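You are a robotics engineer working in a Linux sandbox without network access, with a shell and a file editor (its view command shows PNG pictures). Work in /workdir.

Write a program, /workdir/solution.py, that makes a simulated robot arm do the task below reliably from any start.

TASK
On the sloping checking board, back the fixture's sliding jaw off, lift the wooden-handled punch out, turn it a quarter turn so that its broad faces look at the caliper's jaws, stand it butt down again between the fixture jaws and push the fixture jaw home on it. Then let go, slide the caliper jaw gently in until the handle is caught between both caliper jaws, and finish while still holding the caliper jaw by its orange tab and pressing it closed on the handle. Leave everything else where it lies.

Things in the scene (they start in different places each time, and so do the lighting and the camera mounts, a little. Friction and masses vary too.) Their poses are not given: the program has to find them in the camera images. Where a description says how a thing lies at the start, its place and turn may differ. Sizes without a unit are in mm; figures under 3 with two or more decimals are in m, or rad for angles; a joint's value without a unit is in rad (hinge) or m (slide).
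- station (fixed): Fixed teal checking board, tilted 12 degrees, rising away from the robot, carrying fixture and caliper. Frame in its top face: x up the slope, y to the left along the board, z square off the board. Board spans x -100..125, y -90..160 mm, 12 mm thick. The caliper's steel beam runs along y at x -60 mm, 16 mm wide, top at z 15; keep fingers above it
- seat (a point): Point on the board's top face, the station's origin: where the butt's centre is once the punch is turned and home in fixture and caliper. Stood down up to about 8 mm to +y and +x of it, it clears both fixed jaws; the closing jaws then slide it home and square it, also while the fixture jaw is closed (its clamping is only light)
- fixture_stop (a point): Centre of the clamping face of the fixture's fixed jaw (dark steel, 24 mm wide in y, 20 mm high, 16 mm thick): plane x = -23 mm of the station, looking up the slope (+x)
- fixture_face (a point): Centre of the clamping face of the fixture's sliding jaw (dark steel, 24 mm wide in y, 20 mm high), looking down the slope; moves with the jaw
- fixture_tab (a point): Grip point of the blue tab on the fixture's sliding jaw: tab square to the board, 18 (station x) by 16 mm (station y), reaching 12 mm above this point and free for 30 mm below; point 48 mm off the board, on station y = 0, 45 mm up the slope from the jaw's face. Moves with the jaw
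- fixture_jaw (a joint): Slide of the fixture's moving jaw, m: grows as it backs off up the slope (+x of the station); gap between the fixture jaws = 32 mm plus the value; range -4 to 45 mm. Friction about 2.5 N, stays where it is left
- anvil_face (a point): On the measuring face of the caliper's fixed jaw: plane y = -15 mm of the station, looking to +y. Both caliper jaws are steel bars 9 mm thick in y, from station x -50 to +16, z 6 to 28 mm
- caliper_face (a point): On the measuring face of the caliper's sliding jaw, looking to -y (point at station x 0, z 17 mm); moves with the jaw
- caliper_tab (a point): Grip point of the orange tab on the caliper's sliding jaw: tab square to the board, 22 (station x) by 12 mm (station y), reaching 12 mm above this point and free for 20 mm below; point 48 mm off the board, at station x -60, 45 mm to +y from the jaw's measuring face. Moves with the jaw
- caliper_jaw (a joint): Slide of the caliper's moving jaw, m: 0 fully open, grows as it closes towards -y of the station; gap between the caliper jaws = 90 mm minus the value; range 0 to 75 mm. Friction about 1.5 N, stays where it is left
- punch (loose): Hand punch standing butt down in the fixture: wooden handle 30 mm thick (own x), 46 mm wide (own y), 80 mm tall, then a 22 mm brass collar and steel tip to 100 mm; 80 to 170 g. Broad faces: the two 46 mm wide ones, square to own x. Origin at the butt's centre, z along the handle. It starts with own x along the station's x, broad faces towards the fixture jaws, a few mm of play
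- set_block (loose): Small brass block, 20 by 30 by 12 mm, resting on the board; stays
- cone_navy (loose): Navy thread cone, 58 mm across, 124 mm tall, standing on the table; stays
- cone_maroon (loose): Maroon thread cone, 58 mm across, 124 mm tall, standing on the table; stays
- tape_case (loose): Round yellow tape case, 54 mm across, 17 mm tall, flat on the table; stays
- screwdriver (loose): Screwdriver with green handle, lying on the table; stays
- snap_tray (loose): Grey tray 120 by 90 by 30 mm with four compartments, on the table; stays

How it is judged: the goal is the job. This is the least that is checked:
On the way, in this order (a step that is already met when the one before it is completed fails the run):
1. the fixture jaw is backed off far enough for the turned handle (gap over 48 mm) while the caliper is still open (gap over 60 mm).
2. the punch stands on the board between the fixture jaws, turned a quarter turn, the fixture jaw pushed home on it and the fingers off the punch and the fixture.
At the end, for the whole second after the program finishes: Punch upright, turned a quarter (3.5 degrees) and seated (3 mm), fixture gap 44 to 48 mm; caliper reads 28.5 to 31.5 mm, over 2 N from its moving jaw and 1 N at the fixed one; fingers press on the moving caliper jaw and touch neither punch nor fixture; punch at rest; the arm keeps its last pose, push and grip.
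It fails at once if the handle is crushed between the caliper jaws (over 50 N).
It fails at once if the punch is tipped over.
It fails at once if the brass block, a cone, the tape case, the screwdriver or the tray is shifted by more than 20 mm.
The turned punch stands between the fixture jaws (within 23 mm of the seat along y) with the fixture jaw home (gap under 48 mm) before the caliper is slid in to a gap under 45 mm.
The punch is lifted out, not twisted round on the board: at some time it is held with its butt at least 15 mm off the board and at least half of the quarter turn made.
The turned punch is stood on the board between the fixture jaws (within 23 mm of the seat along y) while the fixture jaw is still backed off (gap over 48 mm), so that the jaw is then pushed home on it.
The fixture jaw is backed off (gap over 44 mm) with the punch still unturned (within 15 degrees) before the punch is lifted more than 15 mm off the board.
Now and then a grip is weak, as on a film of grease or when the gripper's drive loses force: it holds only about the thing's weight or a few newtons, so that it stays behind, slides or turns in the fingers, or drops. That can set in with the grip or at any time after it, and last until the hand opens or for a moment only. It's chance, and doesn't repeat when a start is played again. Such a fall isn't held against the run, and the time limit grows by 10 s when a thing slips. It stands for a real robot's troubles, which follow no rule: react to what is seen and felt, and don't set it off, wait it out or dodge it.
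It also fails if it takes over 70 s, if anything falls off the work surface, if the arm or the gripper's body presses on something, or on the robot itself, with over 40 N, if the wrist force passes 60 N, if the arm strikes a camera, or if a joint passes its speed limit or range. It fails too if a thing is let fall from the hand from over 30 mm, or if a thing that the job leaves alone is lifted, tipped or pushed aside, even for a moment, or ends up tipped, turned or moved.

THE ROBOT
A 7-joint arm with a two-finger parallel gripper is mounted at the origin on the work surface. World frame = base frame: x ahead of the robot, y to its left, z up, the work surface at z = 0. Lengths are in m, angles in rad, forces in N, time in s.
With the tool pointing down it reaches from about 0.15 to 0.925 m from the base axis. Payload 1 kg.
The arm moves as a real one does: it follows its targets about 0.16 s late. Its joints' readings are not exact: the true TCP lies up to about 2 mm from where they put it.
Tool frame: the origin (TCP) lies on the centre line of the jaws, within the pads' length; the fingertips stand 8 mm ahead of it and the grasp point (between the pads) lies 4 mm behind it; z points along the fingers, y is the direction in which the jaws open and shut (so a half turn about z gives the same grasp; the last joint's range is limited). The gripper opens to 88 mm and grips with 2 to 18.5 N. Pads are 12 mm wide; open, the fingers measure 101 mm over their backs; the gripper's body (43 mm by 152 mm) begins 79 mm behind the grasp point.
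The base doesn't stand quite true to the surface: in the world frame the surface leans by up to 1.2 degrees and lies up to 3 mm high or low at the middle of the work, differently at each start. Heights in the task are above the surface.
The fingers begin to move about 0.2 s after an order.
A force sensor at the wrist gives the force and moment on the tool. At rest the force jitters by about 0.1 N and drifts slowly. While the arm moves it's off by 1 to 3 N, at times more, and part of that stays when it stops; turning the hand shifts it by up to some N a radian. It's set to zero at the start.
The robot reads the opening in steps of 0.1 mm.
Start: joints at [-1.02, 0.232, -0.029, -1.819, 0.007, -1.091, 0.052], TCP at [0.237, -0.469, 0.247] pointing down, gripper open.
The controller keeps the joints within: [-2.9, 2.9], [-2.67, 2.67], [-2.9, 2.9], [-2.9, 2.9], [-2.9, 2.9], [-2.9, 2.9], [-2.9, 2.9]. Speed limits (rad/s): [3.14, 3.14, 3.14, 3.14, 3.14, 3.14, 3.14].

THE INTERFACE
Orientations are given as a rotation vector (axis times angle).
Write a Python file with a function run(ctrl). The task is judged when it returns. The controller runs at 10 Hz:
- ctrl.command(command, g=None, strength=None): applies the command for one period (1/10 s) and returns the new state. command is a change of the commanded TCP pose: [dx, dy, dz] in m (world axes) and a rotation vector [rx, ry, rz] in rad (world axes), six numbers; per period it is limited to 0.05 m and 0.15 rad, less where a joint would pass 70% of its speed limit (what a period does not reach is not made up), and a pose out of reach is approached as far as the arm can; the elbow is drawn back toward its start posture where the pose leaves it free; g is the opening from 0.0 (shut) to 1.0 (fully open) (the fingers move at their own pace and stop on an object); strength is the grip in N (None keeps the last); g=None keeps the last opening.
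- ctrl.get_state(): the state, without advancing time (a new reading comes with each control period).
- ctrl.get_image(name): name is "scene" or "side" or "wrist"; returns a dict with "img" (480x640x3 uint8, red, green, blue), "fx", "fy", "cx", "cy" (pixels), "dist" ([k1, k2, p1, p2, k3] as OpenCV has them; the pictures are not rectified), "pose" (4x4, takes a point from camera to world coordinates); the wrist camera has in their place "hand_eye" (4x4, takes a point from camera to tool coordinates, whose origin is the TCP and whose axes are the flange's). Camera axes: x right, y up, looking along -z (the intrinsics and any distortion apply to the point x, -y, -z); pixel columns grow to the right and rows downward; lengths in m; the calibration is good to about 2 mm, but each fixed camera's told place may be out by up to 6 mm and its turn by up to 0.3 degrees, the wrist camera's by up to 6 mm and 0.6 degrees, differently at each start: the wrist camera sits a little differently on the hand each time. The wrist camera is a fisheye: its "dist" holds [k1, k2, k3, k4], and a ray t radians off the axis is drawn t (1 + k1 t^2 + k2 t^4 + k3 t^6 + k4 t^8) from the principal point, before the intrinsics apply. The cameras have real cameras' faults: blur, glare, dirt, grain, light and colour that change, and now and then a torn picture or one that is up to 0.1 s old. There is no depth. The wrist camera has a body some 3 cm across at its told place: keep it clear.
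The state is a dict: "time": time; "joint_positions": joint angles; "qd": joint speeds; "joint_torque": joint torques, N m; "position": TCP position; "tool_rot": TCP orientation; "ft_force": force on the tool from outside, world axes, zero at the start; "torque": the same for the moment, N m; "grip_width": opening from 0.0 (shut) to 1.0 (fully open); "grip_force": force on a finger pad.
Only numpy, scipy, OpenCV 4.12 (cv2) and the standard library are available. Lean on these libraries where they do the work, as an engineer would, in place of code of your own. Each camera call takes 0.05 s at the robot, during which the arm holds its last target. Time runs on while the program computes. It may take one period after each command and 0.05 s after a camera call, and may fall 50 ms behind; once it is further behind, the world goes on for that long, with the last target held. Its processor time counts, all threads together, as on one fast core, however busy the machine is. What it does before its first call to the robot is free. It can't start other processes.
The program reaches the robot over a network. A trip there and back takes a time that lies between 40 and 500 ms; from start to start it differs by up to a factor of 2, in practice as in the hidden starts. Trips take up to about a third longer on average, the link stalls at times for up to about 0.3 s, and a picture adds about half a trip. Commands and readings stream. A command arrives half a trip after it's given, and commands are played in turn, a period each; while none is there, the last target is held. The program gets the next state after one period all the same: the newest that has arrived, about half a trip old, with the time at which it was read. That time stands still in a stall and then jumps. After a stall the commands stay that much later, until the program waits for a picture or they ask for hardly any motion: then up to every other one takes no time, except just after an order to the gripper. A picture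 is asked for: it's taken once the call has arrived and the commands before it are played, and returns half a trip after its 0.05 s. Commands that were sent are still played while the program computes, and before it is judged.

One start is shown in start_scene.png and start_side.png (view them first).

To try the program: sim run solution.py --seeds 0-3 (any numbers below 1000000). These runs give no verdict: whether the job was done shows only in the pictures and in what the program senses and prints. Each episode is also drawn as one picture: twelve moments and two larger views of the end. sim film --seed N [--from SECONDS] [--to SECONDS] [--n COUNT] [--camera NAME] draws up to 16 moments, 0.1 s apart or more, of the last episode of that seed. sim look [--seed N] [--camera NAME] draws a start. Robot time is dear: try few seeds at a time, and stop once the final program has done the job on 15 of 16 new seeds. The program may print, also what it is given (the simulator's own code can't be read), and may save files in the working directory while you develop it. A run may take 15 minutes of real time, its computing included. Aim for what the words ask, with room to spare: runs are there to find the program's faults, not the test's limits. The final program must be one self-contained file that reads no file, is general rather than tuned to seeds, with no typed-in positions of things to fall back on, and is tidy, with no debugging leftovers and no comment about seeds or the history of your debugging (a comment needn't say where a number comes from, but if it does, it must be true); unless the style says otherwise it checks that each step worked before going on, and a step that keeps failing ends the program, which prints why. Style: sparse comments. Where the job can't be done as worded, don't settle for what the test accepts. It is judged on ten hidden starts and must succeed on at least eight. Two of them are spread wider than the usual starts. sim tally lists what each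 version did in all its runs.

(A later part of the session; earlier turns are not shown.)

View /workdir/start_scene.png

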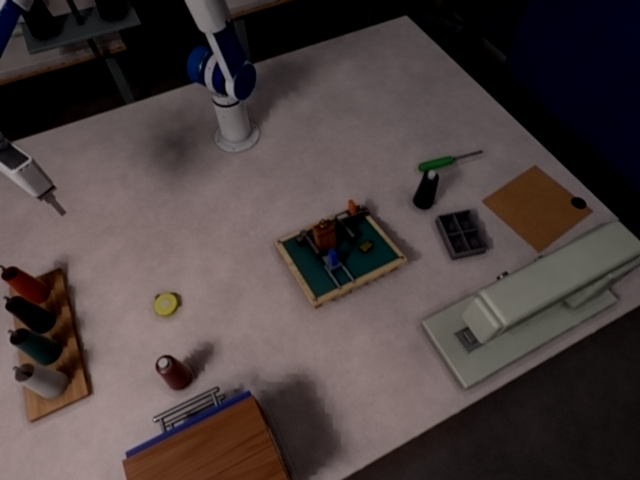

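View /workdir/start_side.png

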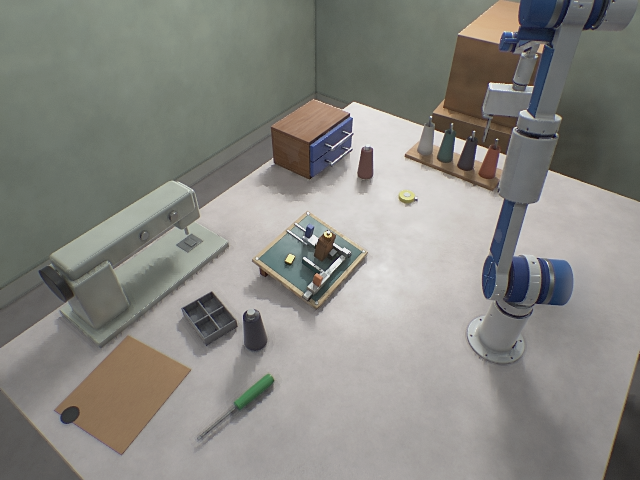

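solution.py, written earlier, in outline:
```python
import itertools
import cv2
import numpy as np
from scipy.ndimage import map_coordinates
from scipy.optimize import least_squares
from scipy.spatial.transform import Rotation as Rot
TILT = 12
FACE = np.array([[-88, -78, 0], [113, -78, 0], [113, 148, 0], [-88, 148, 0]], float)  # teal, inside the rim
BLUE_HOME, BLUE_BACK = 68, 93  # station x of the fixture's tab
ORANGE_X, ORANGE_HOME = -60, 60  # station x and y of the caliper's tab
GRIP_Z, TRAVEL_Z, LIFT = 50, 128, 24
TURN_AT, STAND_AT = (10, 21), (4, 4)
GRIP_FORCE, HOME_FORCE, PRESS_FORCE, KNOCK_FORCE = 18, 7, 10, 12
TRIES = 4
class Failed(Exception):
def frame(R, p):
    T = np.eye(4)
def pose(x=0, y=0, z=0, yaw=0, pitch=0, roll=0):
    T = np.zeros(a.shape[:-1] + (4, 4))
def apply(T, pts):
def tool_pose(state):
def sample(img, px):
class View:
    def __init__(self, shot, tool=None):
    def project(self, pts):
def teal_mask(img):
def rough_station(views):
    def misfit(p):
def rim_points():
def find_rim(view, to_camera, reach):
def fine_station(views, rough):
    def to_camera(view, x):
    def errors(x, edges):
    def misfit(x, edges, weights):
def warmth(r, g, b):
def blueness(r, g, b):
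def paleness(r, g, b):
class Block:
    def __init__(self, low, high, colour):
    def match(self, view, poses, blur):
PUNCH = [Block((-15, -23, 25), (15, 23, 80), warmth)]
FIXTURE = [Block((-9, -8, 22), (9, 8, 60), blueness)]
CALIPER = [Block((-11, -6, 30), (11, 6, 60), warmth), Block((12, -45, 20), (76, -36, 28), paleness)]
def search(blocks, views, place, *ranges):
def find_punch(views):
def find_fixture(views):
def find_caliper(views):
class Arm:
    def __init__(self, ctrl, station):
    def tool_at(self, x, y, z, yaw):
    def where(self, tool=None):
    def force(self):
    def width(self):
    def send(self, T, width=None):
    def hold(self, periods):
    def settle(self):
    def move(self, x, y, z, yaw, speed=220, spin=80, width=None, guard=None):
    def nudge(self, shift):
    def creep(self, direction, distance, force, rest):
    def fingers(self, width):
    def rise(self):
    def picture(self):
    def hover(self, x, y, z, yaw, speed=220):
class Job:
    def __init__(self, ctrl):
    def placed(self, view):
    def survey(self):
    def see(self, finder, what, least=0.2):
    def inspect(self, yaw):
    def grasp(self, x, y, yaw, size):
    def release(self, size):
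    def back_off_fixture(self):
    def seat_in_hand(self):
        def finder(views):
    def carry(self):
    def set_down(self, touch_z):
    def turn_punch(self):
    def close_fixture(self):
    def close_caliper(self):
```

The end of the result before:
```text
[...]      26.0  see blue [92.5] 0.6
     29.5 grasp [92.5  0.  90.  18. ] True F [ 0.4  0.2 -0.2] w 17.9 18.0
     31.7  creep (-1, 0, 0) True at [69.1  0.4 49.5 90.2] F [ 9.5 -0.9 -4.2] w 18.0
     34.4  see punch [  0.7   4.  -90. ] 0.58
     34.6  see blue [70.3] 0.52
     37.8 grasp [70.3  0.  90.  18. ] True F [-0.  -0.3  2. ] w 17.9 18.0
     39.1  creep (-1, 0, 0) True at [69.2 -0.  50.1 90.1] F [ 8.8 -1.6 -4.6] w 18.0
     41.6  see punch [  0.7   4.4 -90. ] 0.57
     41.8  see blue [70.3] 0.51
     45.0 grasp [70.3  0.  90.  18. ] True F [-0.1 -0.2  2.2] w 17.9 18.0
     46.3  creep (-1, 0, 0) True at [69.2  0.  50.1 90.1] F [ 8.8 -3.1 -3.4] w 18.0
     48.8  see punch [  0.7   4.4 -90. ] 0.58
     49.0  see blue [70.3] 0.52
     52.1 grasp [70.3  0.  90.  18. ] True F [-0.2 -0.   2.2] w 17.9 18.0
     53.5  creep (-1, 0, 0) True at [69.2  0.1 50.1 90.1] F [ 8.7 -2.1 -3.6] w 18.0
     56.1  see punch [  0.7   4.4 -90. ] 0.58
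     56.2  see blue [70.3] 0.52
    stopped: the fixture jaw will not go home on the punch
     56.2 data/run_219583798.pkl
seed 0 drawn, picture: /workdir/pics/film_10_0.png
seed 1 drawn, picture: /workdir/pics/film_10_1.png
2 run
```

View /workdir/pics/film_10_0.png

```bash
cd /workdir; cat > show.py <<'E'
from solution import *
import pickle,sys
import matplotlib
E
python3 -c "import matplotlib" ; cat > show.py <<'E'
from solution import *
import pickle,sys
np.set_printoptions(suppress=True,precision=1,linewidth=170)
def mk(d):
    v=View.__new__(View); v.__dict__.update(d); return v
def tile(t,nm,vs,T,r):
    v=mk(vs[-1]); im=(255*(v.img/255.)**.7).astype(np.uint8)
    for B in {'punch':PUNCH,'blue':FIXTURE,'orange':CALIPER}[nm]:
        for p in v.project(apply(np.linalg.inv(v.pose)@T,B.edges)).reshape(-1,2): cv2.circle(im,(int(p[0]*16),int(p[1]*16)),14,(0,255,0),-1,cv2.LINE_AA,4)
    im=im[:,100:540].copy()
    cv2.putText(im,f'{t} {nm} {r[0]} {r[1]:.2f}',(5,20),0,.5,(255,0,255),2); return im
if __name__=='__main__':
    ims=[]
    for f in sys.argv[1:]:
        L=pickle.load(open(f,'rb'))
        ims+=[tile(*s) for s in L['search'] if s[1]!='blue' or float(s[0])>30]
    while len(ims)%5: ims.append(ims[0]*0)
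    cv2.imwrite('a.png',np.vstack([np.hstack(ims[i:i+5]) for i in range(0,len(ims),5)])[...,::-1])
E
python3 show.py data/run_219572103.pkl data/run_219583798.pkl
cat > steps.py <<'E'
import pickle,sys,numpy as np
np.set_printoptions(suppress=True,precision=1,linewidth=170,formatter={'float':'{:6.1f}'.format})
s=np.array(pickle.load(open(sys.argv[1],'rb'))['steps'])
for a,b in zip(sys.argv[2::2],sys.argv[3::2]):
    for r in s[(s[:,0]>=float(a))&(s[:,0]<=float(b))]: print(r[0:1],r[1:5],r[5:9],r[9:12],r[12:])
    print()
E
python3 steps.py data/run_219572103.pkl 14 23 29 32.5 38 43
```

View /workdir/a.png

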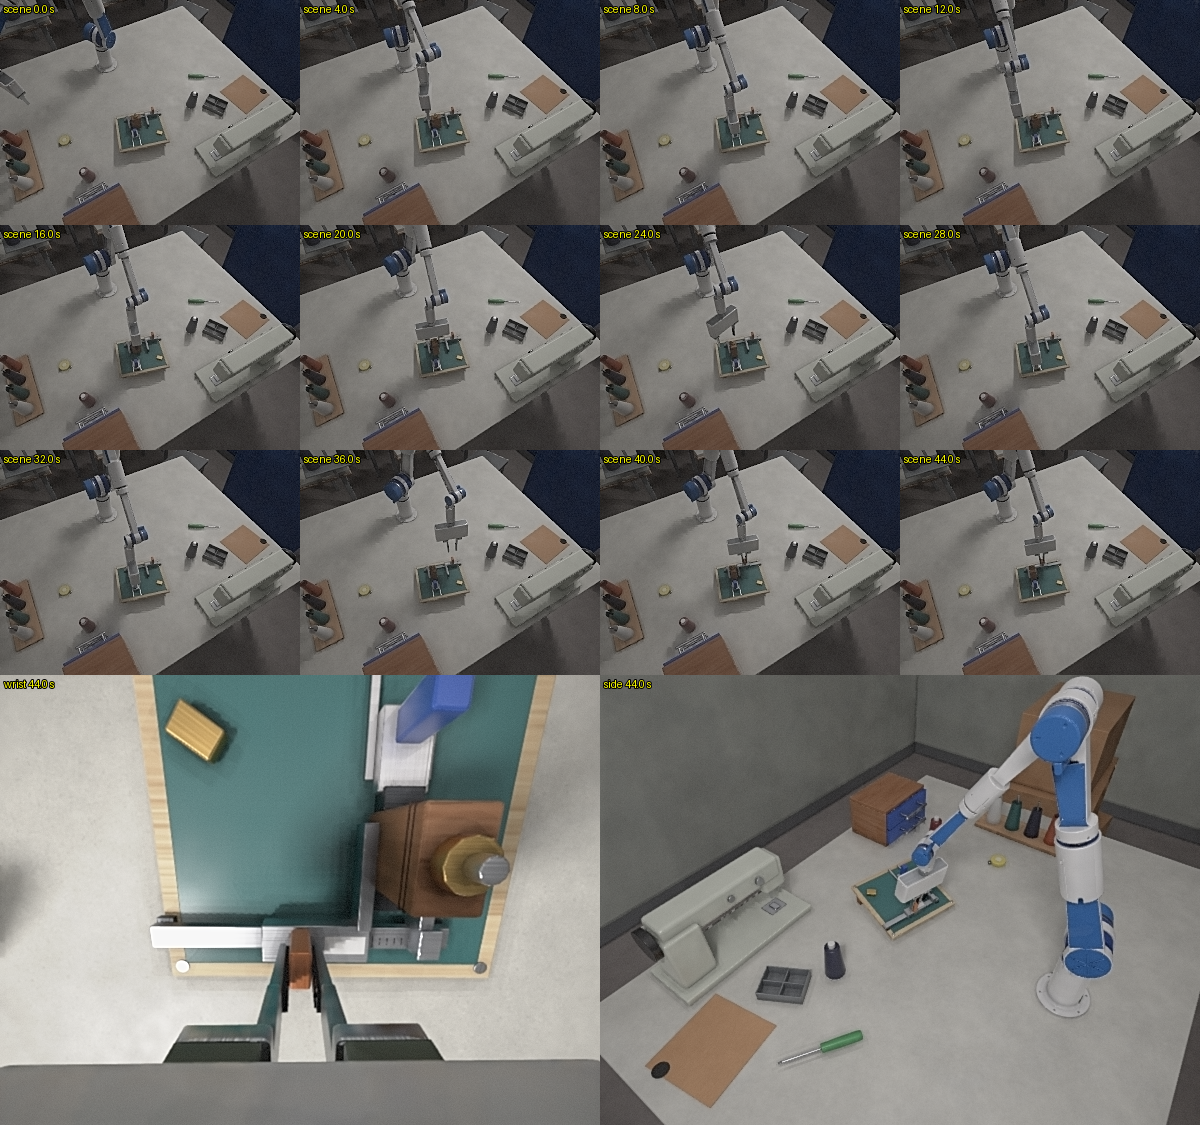

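```text
[  14.0] [  -6.9   19.1   50.0   90.0] [  -7.7   18.9   60.2   90.0] [  -1.3   -2.8    0.0] [  52.0    0.0]
[  14.1] [  -6.9   19.1   50.0   90.0] [  -7.8   18.7   54.1   90.0] [  -0.8   -2.0    0.0] [  52.0    0.0]
[  14.2] [  -6.9   19.1   50.0   90.0] [  -7.7   18.4   51.1   90.0] [  -0.7   -1.9   -0.1] [  52.0    0.0]
[  14.3] [  -6.9   19.1   50.0   90.0] [  -7.4   17.9   50.4   89.9] [  -0.7   -2.0   -0.1] [  52.0    0.0]
[  14.4] [  -6.9   19.1   50.0   90.0] [  -7.4   17.6   50.2   89.9] [  -0.8   -2.3   -0.1] [  52.0    0.0]
[  14.5] [  -6.9   19.1   50.0   90.0] [  -7.5   17.8   50.1   89.9] [  -0.8   -2.3    0.3] [  52.0    0.0]
[  14.6] [  -6.9   19.1   50.0   90.0] [  -7.8   18.0   50.0   89.9] [  -0.7   -2.6   -0.2] [  52.0    0.0]
[  14.7] [  -6.9   19.1   50.0   90.0] [  -8.0   18.2   49.9   89.9] [  -0.6   -2.5    0.1] [  52.0    0.0]
[  14.8] [  -6.9   19.1   50.0   90.0] [  -8.2   18.3   49.8   90.0] [  -0.8   -2.2    0.1] [  52.0    0.0]
[  14.9] [  -6.9   19.1   50.0   90.0] [  -8.1   18.4   49.8   90.0] [  -0.6   -2.5   -0.3] [  49.0    0.0]
[  15.0] [  -6.9   19.1   50.0   90.0] [  -7.7   18.6   49.9   90.0] [  -0.9   -3.2   -0.2] [  31.8    1.1]
[  15.1] [  -6.9   19.1   50.0   90.0] [  -7.7   18.6   50.0   90.0] [  -0.9   -2.4   -0.0] [  29.8   18.0]
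[  15.2] [  -6.9   19.1   50.0   90.0] [  -7.7   18.6   50.0   90.0] [  -1.1   -2.4    0.5] [  29.8   18.0]
[  15.3] [  -6.9   19.1   50.0   90.0] [  -7.6   18.6   50.0   90.0] [  -1.0   -2.5    0.4] [  29.8   18.0]
[  15.4] [  -6.9   19.1   50.0   90.0] [  -7.6   18.6   50.0   90.0] [  -1.1   -2.5    0.5] [  29.8   18.0]
[  15.5] [  -6.9   19.1   50.0   90.0] [  -7.6   18.6   50.0   90.0] [  -1.5   -2.5    0.1] [  29.8   18.0]
[  15.7] [  -6.9   19.1   52.0   90.0] [  -7.6   18.6   50.0   90.0] [  -1.2   -2.5   -0.2] [  29.8   18.0]
[  15.8] [  -6.9   19.1   56.0   90.0] [  -7.8   18.6   50.1   90.0] [  -0.7   -2.2   -1.3] [  29.8   18.0]
[  15.9] [  -6.9   19.1   62.0   90.0] [  -7.8   18.6   52.0   90.0] [  -0.6   -1.8   -1.7] [  29.8   18.0]
[  16.1] [  -6.9   19.1   68.0   90.0] [  -7.8   18.5   56.6   90.0] [  -0.5   -2.8   -1.5] [  29.8   18.0]
[  16.1] [  -6.9   19.1   72.0   90.0] [  -7.8   18.5   62.5   90.0] [  -0.7   -2.1   -1.9] [  29.8   18.0]
[  16.2] [  -6.9   19.1   74.0   90.0] [  -7.6   18.6   68.0   90.0] [  -0.5   -2.6   -1.3] [  29.8   18.0]
[  16.4] [  -6.9   19.1   74.0   90.0] [  -7.4   18.7   71.7   90.0] [  -0.9   -2.5   -1.1] [  29.8   18.0]
[  16.4] [  -6.9   19.1   74.0   90.0] [  -7.3   18.7   72.8   90.0] [  -1.5   -2.8   -1.0] [  29.8   18.0]
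[  16.5] [  -6.9   19.1   74.0   90.0] [  -7.5   18.7   73.8   90.0] [  -1.1   -2.3   -1.4] [  29.8   18.0]
[  16.6] [  -6.9   19.1   74.0   90.0] [  -7.6   18.6   73.8   90.0] [  -1.0   -2.2   -1.3] [  29.8   18.0]
[  16.9] [  -5.0   19.3   74.0   90.0] [  -7.5   18.6   73.9   90.0] [  -1.0   -2.0   -1.5] [  29.8   18.0]
[  17.0] [  -1.3   19.7   74.0   90.0] [  -6.8   18.8   74.3   90.0] [  -0.7   -2.1   -1.2] [  29.8   18.0]
[  17.1] [   4.4   20.4   74.0   90.0] [  -4.5   19.5   75.0   90.0] [  -0.7   -2.2   -0.9] [  29.8   18.0]
[  17.2] [   8.1   20.8   74.0   90.0] [  -0.5   19.5   75.1   90.0] [  -1.2   -2.0   -0.9] [  29.8   18.0]
[  17.3] [  10.0   21.0   74.0   90.0] [   4.5   19.4   74.7   89.9] [  -1.1   -2.1   -1.2] [  29.8   18.0]
[  17.4] [  10.0   21.0   74.0   88.0] [   7.6   20.0   74.4   89.9] [  -0.7   -2.6   -1.7] [  29.8   18.0]
[  17.5] [  10.0   21.0   74.0   84.0] [   8.9   20.8   74.1   89.1] [  -0.9   -2.0   -2.2] [  29.8   18.0]
[  17.6] [  10.0   21.0   74.0   78.0] [   9.2   21.0   73.9   86.7] [  -1.2   -1.9   -1.8] [  29.8   18.0]
[  17.7] [  10.0   21.0   74.0   72.0] [   9.3   20.8   73.9   82.4] [  -2.4   -1.8   -1.0] [  29.8   18.0]
[  17.8] [  10.0   21.0   74.0   66.0] [   9.4   20.7   73.9   77.5] [  -1.7   -1.7   -1.6] [  29.8   18.0]
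[  17.9] [  10.0   21.0   74.0   60.0] [   9.4   20.7   73.9   71.2] [  -1.1   -1.2   -1.5] [  29.8   18.0]
[  18.0] [  10.0   21.0   74.0   54.0] [   9.4   20.7   73.8   65.8] [  -2.1   -1.1   -0.4] [  29.8   18.0]
[  18.1] [  10.0   21.0   74.0   48.0] [   9.4   20.7   73.8   59.3] [  -1.3   -1.0   -1.6] [  29.8   18.0]
[  18.2] [  10.0   21.0   74.0   42.0] [   9.4   20.8   73.8   53.3] [  -2.0   -2.8   -2.0] [  29.8   18.0]
[  18.3] [  10.0   21.0   74.0   36.0] [   9.4   20.8   73.8   47.3] [  -0.8   -1.4   -1.5] [  29.8   18.0]
[  18.4] [  10.0   21.0   74.0   30.0] [   9.4   20.8   73.8   41.3] [  -0.5   -0.7   -0.3] [  29.8   18.0]
[  18.5] [  10.0   21.0   74.0   24.0] [   9.3   20.8   73.8   35.3] [  -1.6   -1.8   -2.1] [  29.8   18.0]
[  18.6] [  10.0   21.0   74.0   18.0] [   9.3   20.8   73.8   29.3] [  -2.0   -0.7   -0.7] [  29.8   18.0]
[  18.7] [  10.0   21.0   74.0   12.0] [   9.3   20.8   73.8   23.3] [  -2.1   -0.7   -1.4] [  29.8   18.0]
[  18.8] [  10.0   21.0   74.0    6.0] [   9.3   20.8   73.8   17.8] [  -1.0   -0.8   -0.4] [  29.8   18.0]
[  18.9] [  10.0   21.0   74.0    2.0] [   9.3   20.8   73.8   11.4] [  -1.1    0.2   -1.1] [  29.8   18.0]
[  19.0] [  10.0   21.0   74.0    0.0] [   9.4   20.8   73.7    6.3] [  -1.2   -0.8   -1.7] [  29.8   18.0]
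[  19.1] [  10.0   21.0   74.0    0.0] [   9.4   20.8   73.7    2.7] [  -1.9   -0.7   -1.8] [  29.8   18.0]
[  19.2] [  10.0   21.0   74.0    0.0] [   9.4   20.5   73.7    0.9] [  -1.8   -0.6   -0.6] [  29.8   18.0]
[  19.3] [  10.0   21.0   74.0    0.0] [   9.8   20.2   73.5    0.2] [  -1.8   -0.5   -1.3] [  29.8   18.0]
[  19.4] [  10.0   21.0   74.0    0.0] [  10.2   20.7   73.7    0.1] [  -1.5   -0.3   -1.3] [  29.8   18.0]
[  19.6] [   9.6   19.9   73.2    0.0] [   9.6   20.7   74.0   -0.0] [  -1.4   -0.2   -1.4] [  29.8   18.0]
[  19.7] [   8.8   17.6   71.6    0.0] [   9.5   20.1   73.7   -0.0] [  -1.2   -0.3   -1.6] [  29.8   18.0]
[  19.8] [   7.6   14.2   69.2    0.0] [   9.0   19.0   72.9   -0.0] [  -1.5   -0.2   -1.2] [  29.8   18.0]
[  19.9] [   6.4   10.8   66.8    0.0] [   8.0   16.4   71.0   -0.1] [  -2.0   -0.8   -1.0] [  29.8   18.0]
[  20.0] [   5.2    7.4   64.4    0.0] [   6.8   13.1   68.8   -0.1] [  -1.0   -0.1   -1.4] [  29.8   18.0]
[  20.1] [   4.4    5.1   62.8    0.0] [   5.6    9.7   66.5   -0.1] [  -0.8   -0.8   -1.4] [  29.8   18.0]
[  20.2] [   4.0    4.0   62.0    0.0] [   4.6    6.7   64.4   -0.1] [  -1.0   -0.7   -0.9] [  29.8   18.0]
[  20.3] [   4.0    4.0   60.8    0.0] [   3.8    4.6   62.9   -0.1] [  -1.2   -0.4   -1.1] [  29.8   18.0]
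[  20.4] [   4.0    4.0   58.5    0.0] [   3.6    3.8   61.9   -0.0] [  -1.1   -0.5   -1.0] [  29.8   18.0]
[  20.5] [   4.0    4.0   56.2    0.0] [   3.8    3.7   60.9   -0.0] [  -1.5   -0.6   -1.4] [  29.8   18.0]
[  20.6] [   4.0    4.0   55.0    0.0] [   4.1    3.8   59.2   -0.0] [  -0.5   -0.4   -1.4] [  29.8   18.0]
[  20.7] [   4.0    4.0   55.0    0.0] [   3.8    3.7   57.1   -0.0] [  -0.9   -0.2   -1.9] [  29.8   18.0]
[  20.8] [   4.0    4.0   55.0    0.0] [   3.5    3.6   55.7   -0.0] [  -1.1   -0.5   -1.1] [  29.8   18.0]
[  20.9] [   4.0    4.0   55.0    0.0] [   3.4    3.6   55.2   -0.0] [  -1.1   -0.4   -1.4] [  29.8   18.0]
[  21.0] [   4.0    4.0   54.3    0.0] [   3.3    3.5   54.6   -0.0] [  -1.3   -0.5   -1.1] [  29.8   18.0]
[  21.1] [   4.0    4.0   53.6    0.0] [   3.1    3.4   54.0   -0.0] [  -1.2   -0.2   -0.9] [  29.8   18.0]
[  21.2] [   4.0    4.0   52.9    0.0] [   3.1    3.4   53.5   -0.0] [  -0.9   -0.4   -1.0] [  29.8   18.0]
[  21.3] [   4.0    4.0   52.2    0.0] [   3.2    3.5   53.1   -0.0] [  -1.1   -0.0   -1.2] [  29.8   18.0]
[  21.4] [   4.0    4.0   51.5    0.0] [   3.3    3.5   52.6   -0.0] [  -1.3    0.1   -1.0] [  29.8   18.0]
[  21.5] [   4.0    4.0   50.8    0.0] [   3.4    3.5   52.1   -0.0] [  -1.4   -0.2   -1.3] [  29.8   18.0]
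[  21.6] [   4.0    4.0   50.1    0.0] [   3.5    3.5   51.6   -0.0] [  -1.0   -0.2   -1.1] [  29.8   18.0]
[  21.7] [   4.0    4.0   49.4    0.0] [   3.6    3.6   51.1   -0.0] [  -1.4   -0.5   -1.3] [  29.8   18.0]
[  21.8] [   4.0    4.0   48.7    0.0] [   3.7    3.6   50.7   -0.0] [  -1.2    0.1   -1.2] [  29.8   18.0]
[  21.9] [   4.0    4.0   48.7    0.0] [   3.8    3.6   50.1   -0.0] [  -1.3   -0.2   -1.0] [  29.8   18.0]
[  22.0] [   4.0    4.0   48.7    0.0] [   3.9    3.6   49.9   -0.0] [  -4.8    0.1   13.0] [  29.8   18.0]
[  22.1] [   4.0    4.0   48.7    0.0] [   4.3    3.6   49.5   -0.0] [  -0.7   -0.5    0.8] [  35.0    0.0]
[  22.1] [   4.0    4.0   48.7    0.0] [   4.1    3.7   49.3   -0.0] [  -1.2   -0.2   -0.0] [  42.8    0.0]
[  22.1] [   4.0    4.0   48.7    0.0] [   4.1    3.7   49.3   -0.0] [  -1.2   -0.2   -0.0] [  42.8    0.0]
[  22.4] [   4.0    4.0   48.7    0.0] [   3.4    3.5   48.5   -0.0] [  -1.1   -0.2    0.1] [  50.0    0.0]
[  22.5] [   4.0    4.0   48.7    0.0] [   3.4    3.4   48.4   -0.0] [  -0.9   -0.2    0.0] [  50.0    0.0]
[  22.6] [   4.0    4.0   55.3    0.0] [   3.2    3.4   48.1   -0.0] [  -1.2   -0.2    0.2] [  50.0    0.0]
[  22.7] [   4.0    4.0   68.5    0.0] [   3.2    3.5   48.2   -0.0] [  -1.0   -0.1   -0.0] [  50.0    0.0]
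[  22.8] [   4.0    4.0   88.4    0.0] [   3.3    3.5   49.3   -0.0] [  -0.9   -0.3   -0.5] [  50.0    0.0]
[  22.9] [   4.0    4.0  108.2    0.0] [   2.7    3.1   54.6   -0.1] [  -0.7    0.8   -0.4] [  50.0    0.0]
[  23.0] [   4.0    4.0  121.4    0.0] [   1.6    3.7   67.0    0.0] [  -2.4   -0.8   -0.2] [  50.0    0.0]

[  29.1] [  93.7    0.0   50.0   90.0] [  93.2   -0.4   49.5   90.0] [  -1.3   -2.1    0.8] [  17.9   18.0]
[  29.2] [  93.7    0.0   50.0   90.0] [  93.2   -0.4   49.5   90.0] [  -1.4   -2.1    0.3] [  17.9   18.0]
[  29.3] [  92.4    0.0   50.0   90.0] [  93.2   -0.4   49.5   90.1] [  -1.2   -2.3    0.2] [  17.9   18.0]
[  29.4] [  89.8    0.0   50.0   90.0] [  93.2   -0.4   49.5   90.1] [  -1.4   -2.1    0.5] [  17.9   18.0]
[  29.5] [  85.9    0.0   50.0   90.0] [  93.2   -0.4   49.5   90.1] [  -0.9   -2.0    0.1] [  17.9   18.0]
[  29.6] [  82.0   -0.0   50.0   90.0] [  93.2   -0.4   49.5   90.1] [  -1.0   -2.3   -0.9] [  17.9   18.0]
[  29.7] [  78.1   -0.0   50.0   90.0] [  93.1   -0.4   49.5   90.1] [   1.9   -2.5   -0.4] [  17.9   18.0]
[  29.8] [  75.5    0.0   50.0   90.0] [  90.1   -0.4   49.5   90.1] [   1.3   -1.6    1.0] [  17.9   18.0]
[  29.9] [  74.2   -0.0   50.0   90.0] [  85.5   -0.4   49.5   90.1] [   1.9   -2.4   -0.3] [  17.9   18.0]
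[  30.0] [  73.5    0.0   50.0   90.0] [  81.4   -0.4   49.5   90.1] [   1.7   -1.4   -0.7] [  17.9   18.0]
[  30.1] [  72.8    0.0   50.0   90.0] [  77.4   -0.4   49.5   90.1] [   1.8   -2.6   -0.7] [  17.9   18.0]
[  30.1] [  72.1    0.0   50.0   90.0] [  75.8   -0.4   49.5   90.1] [   1.3   -2.8   -0.3] [  17.9   18.0]
[  30.1] [  71.4    0.0   50.0   90.0] [  75.8   -0.4   49.5   90.1] [   1.3   -2.8   -0.3] [  17.9   18.0]
[  30.4] [  70.7    0.0   50.0   90.0] [  73.1   -0.4   49.5   90.1] [   1.7   -2.2   -1.4] [  17.9   18.0]
[  30.5] [  70.0    0.0   50.0   90.0] [  72.3   -0.4   49.5   90.0] [   1.9   -2.4   -1.1] [  17.9   18.0]
[  30.6] [  69.3    0.0   50.0   90.0] [  71.7   -0.4   49.5   90.0] [   2.0   -2.9   -1.4] [  17.9   18.0]
[  30.7] [  68.6    0.0   50.0   90.0] [  70.8   -0.4   49.5   90.1] [   1.7   -2.6   -1.0] [  17.9   18.0]
[  30.8] [  67.9    0.0   50.0   90.0] [  70.1   -0.4   49.5   90.1] [   1.6   -1.9   -1.1] [  17.9   18.0]
[  30.9] [  67.2    0.0   50.0   90.0] [  69.4   -0.4   49.5   90.1] [   1.7   -2.4   -1.2] [  17.9   18.0]
[  31.0] [  66.5    0.0   50.0   90.0] [  68.7   -0.4   49.5   90.1] [   1.8   -2.6   -1.3] [  17.9   18.0]
[  31.1] [  65.8    0.0   50.0   90.0] [  68.2   -0.4   49.5   90.1] [   2.4   -2.7   -2.2] [  17.9   18.0]
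[  31.2] [  65.1    0.0   50.0   90.0] [  68.1   -0.4   49.5   90.1] [   4.1   -2.6   -4.3] [  17.9   18.0]
[  31.3] [  64.8    0.0   50.0   90.0] [  68.1   -0.4   49.6   90.1] [   5.4   -2.4   -5.7] [  17.9   18.0]
[  31.4] [  64.5    0.0   50.0   90.0] [  68.1   -0.4   49.6   90.1] [   6.8   -2.5   -7.0] [  17.9   18.0]
[  31.5] [  64.5    0.0   50.0   90.0] [  68.1   -0.4   49.6   90.1] [   8.0   -2.6   -8.1] [  17.9   18.0]
[  31.6] [  64.5    0.0   50.0   90.0] [  68.1   -0.4   49.6   90.1] [   8.6   -2.7   -9.2] [  17.9   18.0]
[  31.7] [  64.5    0.0   50.0   90.0] [  68.1   -0.4   49.6   90.1] [   9.2   -2.7   -9.5] [  17.9   18.0]
[  31.8] [  64.5    0.0   50.0   90.0] [  68.1   -0.4   49.6   90.1] [   9.7   -2.9  -10.2] [  17.9   18.0]
[  31.8] [  64.5    0.0   50.0   90.0] [  68.1   -0.4   49.6   90.1] [   9.9   -2.7  -10.6] [  17.9   18.0]
[  31.8] [  64.5    0.0   50.0   90.0] [  68.1   -0.4   49.6   90.1] [   9.9   -2.7  -10.6] [  17.9   18.0]
[  32.1] [  64.5    0.0   50.0   90.0] [  62.0   -0.2   49.0   90.1] [  -0.7   -1.9   -0.1] [  36.5    0.0]
[  32.2] [  64.5    0.0   50.0   90.0] [  62.0   -0.4   49.1   90.1] [  -0.4   -2.2    0.2] [  37.9    0.0]
[  32.3] [  64.5    0.0   50.0   90.0] [  62.1   -0.5   49.1   90.1] [  -0.4   -2.0   -0.0] [  38.0    0.0]
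[  32.4] [  64.5    0.0   56.5   90.0] [  62.6   -0.5   49.3   90.1] [  -0.8   -2.2    0.2] [  38.0    0.0]
[  32.5] [  64.5    0.0   69.5   90.0] [  63.1   -0.5   51.2   90.1] [  -0.6   -1.7    0.7] [  38.0    0.0]

[  38.0] [ -60.0  119.5   50.0    0.0] [ -60.5  119.3   49.9    0.0] [  -0.6   -0.4    0.1] [  34.0    0.0]
[  38.1] [ -60.0  119.5   50.0    0.0] [ -60.6  119.2   49.8    0.0] [  -0.6   -0.5    0.6] [  28.8    0.0]
[  38.2] [ -60.0  119.5   50.0    0.0] [ -60.6  118.9   49.7   -0.0] [  -0.6   -2.6    1.4] [  13.8    0.9]
[  38.3] [ -60.0  119.5   50.0    0.0] [ -60.6  118.8   49.7   -0.0] [  -1.2   -1.1    3.7] [  11.9   18.0]
[  38.4] [ -60.0  119.5   50.0    0.0] [ -60.6  118.8   49.7   -0.0] [  -1.2   -1.4    3.0] [  11.9   18.0]
[  38.5] [ -60.0  118.3   50.0    0.0] [ -60.6  118.8   49.7   -0.0] [  -0.8   -1.5    2.2] [  11.9   18.0]
[  38.6] [ -60.0  116.0   50.0    0.0] [ -60.6  118.8   49.7   -0.0] [  -1.1   -0.6    1.1] [  11.9   18.0]
[  38.7] [ -60.0  112.5   50.0    0.0] [ -60.6  118.8   49.7    0.0] [  -0.7    1.2   -0.8] [  11.9   18.0]
[  38.8] [ -60.0  109.0   50.0    0.0] [ -60.6  116.7   49.7    0.1] [  -0.3    1.6   -1.3] [  11.9   18.0]
[  38.9] [ -60.0  105.5   50.0    0.0] [ -60.6  112.9   49.8    0.1] [  -0.6    0.9   -1.6] [  11.9   18.0]
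[  39.0] [ -60.0  102.0   50.0    0.0] [ -60.6  109.0   49.8    0.0] [  -0.8    1.5   -2.3] [  11.9   18.0]
[  39.1] [ -60.0   98.5   50.0    0.0] [ -60.6  105.5   49.8    0.0] [  -1.1    2.0   -3.0] [  11.9   18.0]
[  39.2] [ -60.0   95.0   50.0    0.0] [ -60.7  101.6   49.8    0.0] [  -1.7    1.5   -4.0] [  11.9   18.0]
[  39.3] [ -60.0   91.5   50.0    0.0] [ -60.7   98.1   49.8    0.0] [  -0.9    1.3   -4.0] [  11.9   18.0]
[  39.4] [ -60.0   88.0   50.0    0.0] [ -60.7   94.8   49.8    0.0] [  -0.8    1.5   -4.1] [  11.9   18.0]
[  39.5] [ -60.0   84.5   50.0    0.0] [ -60.7   91.3   49.8    0.0] [  -1.2    1.1   -4.9] [  11.9   18.0]
[  39.6] [ -60.0   81.0   50.0    0.0] [ -60.7   87.5   49.8    0.0] [  -0.8    1.8   -5.0] [  11.9   18.0]
[  39.7] [ -60.0   77.5   50.0    0.0] [ -60.7   84.3   49.8    0.0] [  -0.1    1.5   -5.6] [  11.9   18.0]
[  39.8] [ -60.0   74.0   50.0    0.0] [ -60.7   80.5   49.8    0.0] [  -1.6    0.9   -6.2] [  11.9   18.0]
[  39.9] [ -60.0   70.5   50.0    0.0] [ -60.7   77.3   49.8    0.0] [  -0.5    1.1   -5.8] [  11.9   18.0]
[  40.0] [ -60.0   68.2   50.0    0.0] [ -60.7   73.5   49.8    0.0] [  -1.0    1.9   -6.7] [  11.9   18.0]
[  40.1] [ -60.0   67.0   50.0    0.0] [ -60.7   70.6   49.9   -0.0] [  -1.3    1.2   -7.1] [  11.9   18.0]
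[  40.2] [ -60.0   66.3   50.0    0.0] [ -60.8   68.1   49.9   -0.0] [  -0.7    1.4   -6.7] [  11.9   18.0]
[  40.3] [ -60.0   65.6   50.0    0.0] [ -60.8   66.8   49.9   -0.0] [  -1.3    1.5   -7.0] [  11.9   18.0]
[  40.4] [ -60.0   64.9   50.0    0.0] [ -60.8   66.0   49.9   -0.0] [  -1.0    1.3   -7.2] [  11.9   18.0]
[  40.5] [ -60.0   64.2   50.0    0.0] [ -60.8   65.3   49.9    0.0] [  -0.9    1.2   -7.4] [  11.9   18.0]
[  40.6] [ -60.0   63.5   50.0    0.0] [ -60.8   64.6   49.9    0.0] [  -1.2    1.7   -7.7] [  11.9   18.0]
[  40.7] [ -60.0   62.8   50.0    0.0] [ -60.8   63.9   49.9    0.0] [  -0.9    1.0   -7.8] [  11.9   18.0]
[  40.8] [ -60.0   62.1   50.0    0.0] [ -60.8   63.4   49.9    0.0] [  -1.4    1.9   -8.1] [  11.9   18.0]
[  40.9] [ -60.0   61.4   50.0    0.0] [ -60.8   62.9   49.9    0.0] [  -1.2    2.1   -8.2] [  11.9   18.0]
[  41.0] [ -60.0   60.7   50.0    0.0] [ -60.8   62.1   49.9    0.0] [  -1.8    2.0   -8.6] [  11.9   18.0]
[  41.1] [ -60.0   60.0   50.0    0.0] [ -60.8   61.3   49.9    0.0] [  -1.7    1.9   -8.3] [  11.9   18.0]
[  41.2] [ -60.0   59.3   50.0    0.0] [ -60.8   60.5   49.9    0.0] [  -1.7    2.1   -8.7] [  11.9   18.0]
[  41.3] [ -60.0   58.6   50.0    0.0] [ -60.8   59.8   49.9    0.0] [  -1.7    2.8   -9.1] [  11.9   18.0]
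[  41.4] [ -60.0   57.9   50.0    0.0] [ -60.8   59.8   49.9    0.0] [  -1.8    3.7   -9.2] [  11.9   18.0]
[  41.5] [ -60.0   57.2   50.0    0.0] [ -60.8   59.8   49.9    0.1] [  -2.5    4.9   -9.4] [  11.9   18.0]
[  41.6] [ -60.0   56.5   50.0    0.0] [ -60.7   59.8   49.9    0.1] [  -2.4    6.2   -9.8] [  11.9   18.0]
[  41.7] [ -60.0   56.2   50.0    0.0] [ -60.7   59.8   49.9    0.2] [  -2.5    7.0   -9.9] [  11.9   18.1]
[  41.8] [ -60.0   55.9   50.0    0.0] [ -60.7   59.8   49.9    0.2] [  -2.5    7.3   -9.9] [  11.9   18.1]
[  41.9] [ -60.0   55.6   50.0    0.0] [ -60.7   59.8   49.9    0.2] [  -3.0    7.9  -10.1] [  11.9   18.1]
[  42.0] [ -60.0   55.3   50.0    0.0] [ -60.7   59.8   49.9    0.3] [  -2.8    8.3  -10.1] [  11.9   18.1]
[  42.1] [ -60.0   55.0   50.0    0.0] [ -60.7   59.8   49.9    0.3] [  -2.8    8.4  -10.4] [  11.9   18.1]
[  42.2] [ -60.0   54.7   50.0    0.0] [ -60.7   59.8   49.9    0.3] [  -3.1    9.0  -10.6] [  11.9   18.1]
[  42.3] [ -60.0   54.4   50.0    0.0] [ -60.7   59.8   49.9    0.3] [  -2.7    9.2  -10.3] [  11.9   18.1]
[  42.4] [ -60.0   54.1   50.0    0.0] [ -60.7   59.8   49.9    0.3] [  -2.9    9.6  -10.5] [  11.9   18.1]
[  42.5] [ -60.0   54.1   50.0    0.0] [ -60.7   59.8   49.9    0.4] [  -2.9    9.9  -10.5] [  11.9   18.2]
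[  42.6] [ -60.0   54.1   50.0    0.0] [ -60.7   59.8   49.9    0.4] [  -3.0    9.7  -10.8] [  11.9   18.2]

Traceback (most recent call last):
  File "<string>", line 1, in <module>
    import matplotlib
ModuleNotFoundError: No module named 'matplotlib'
```

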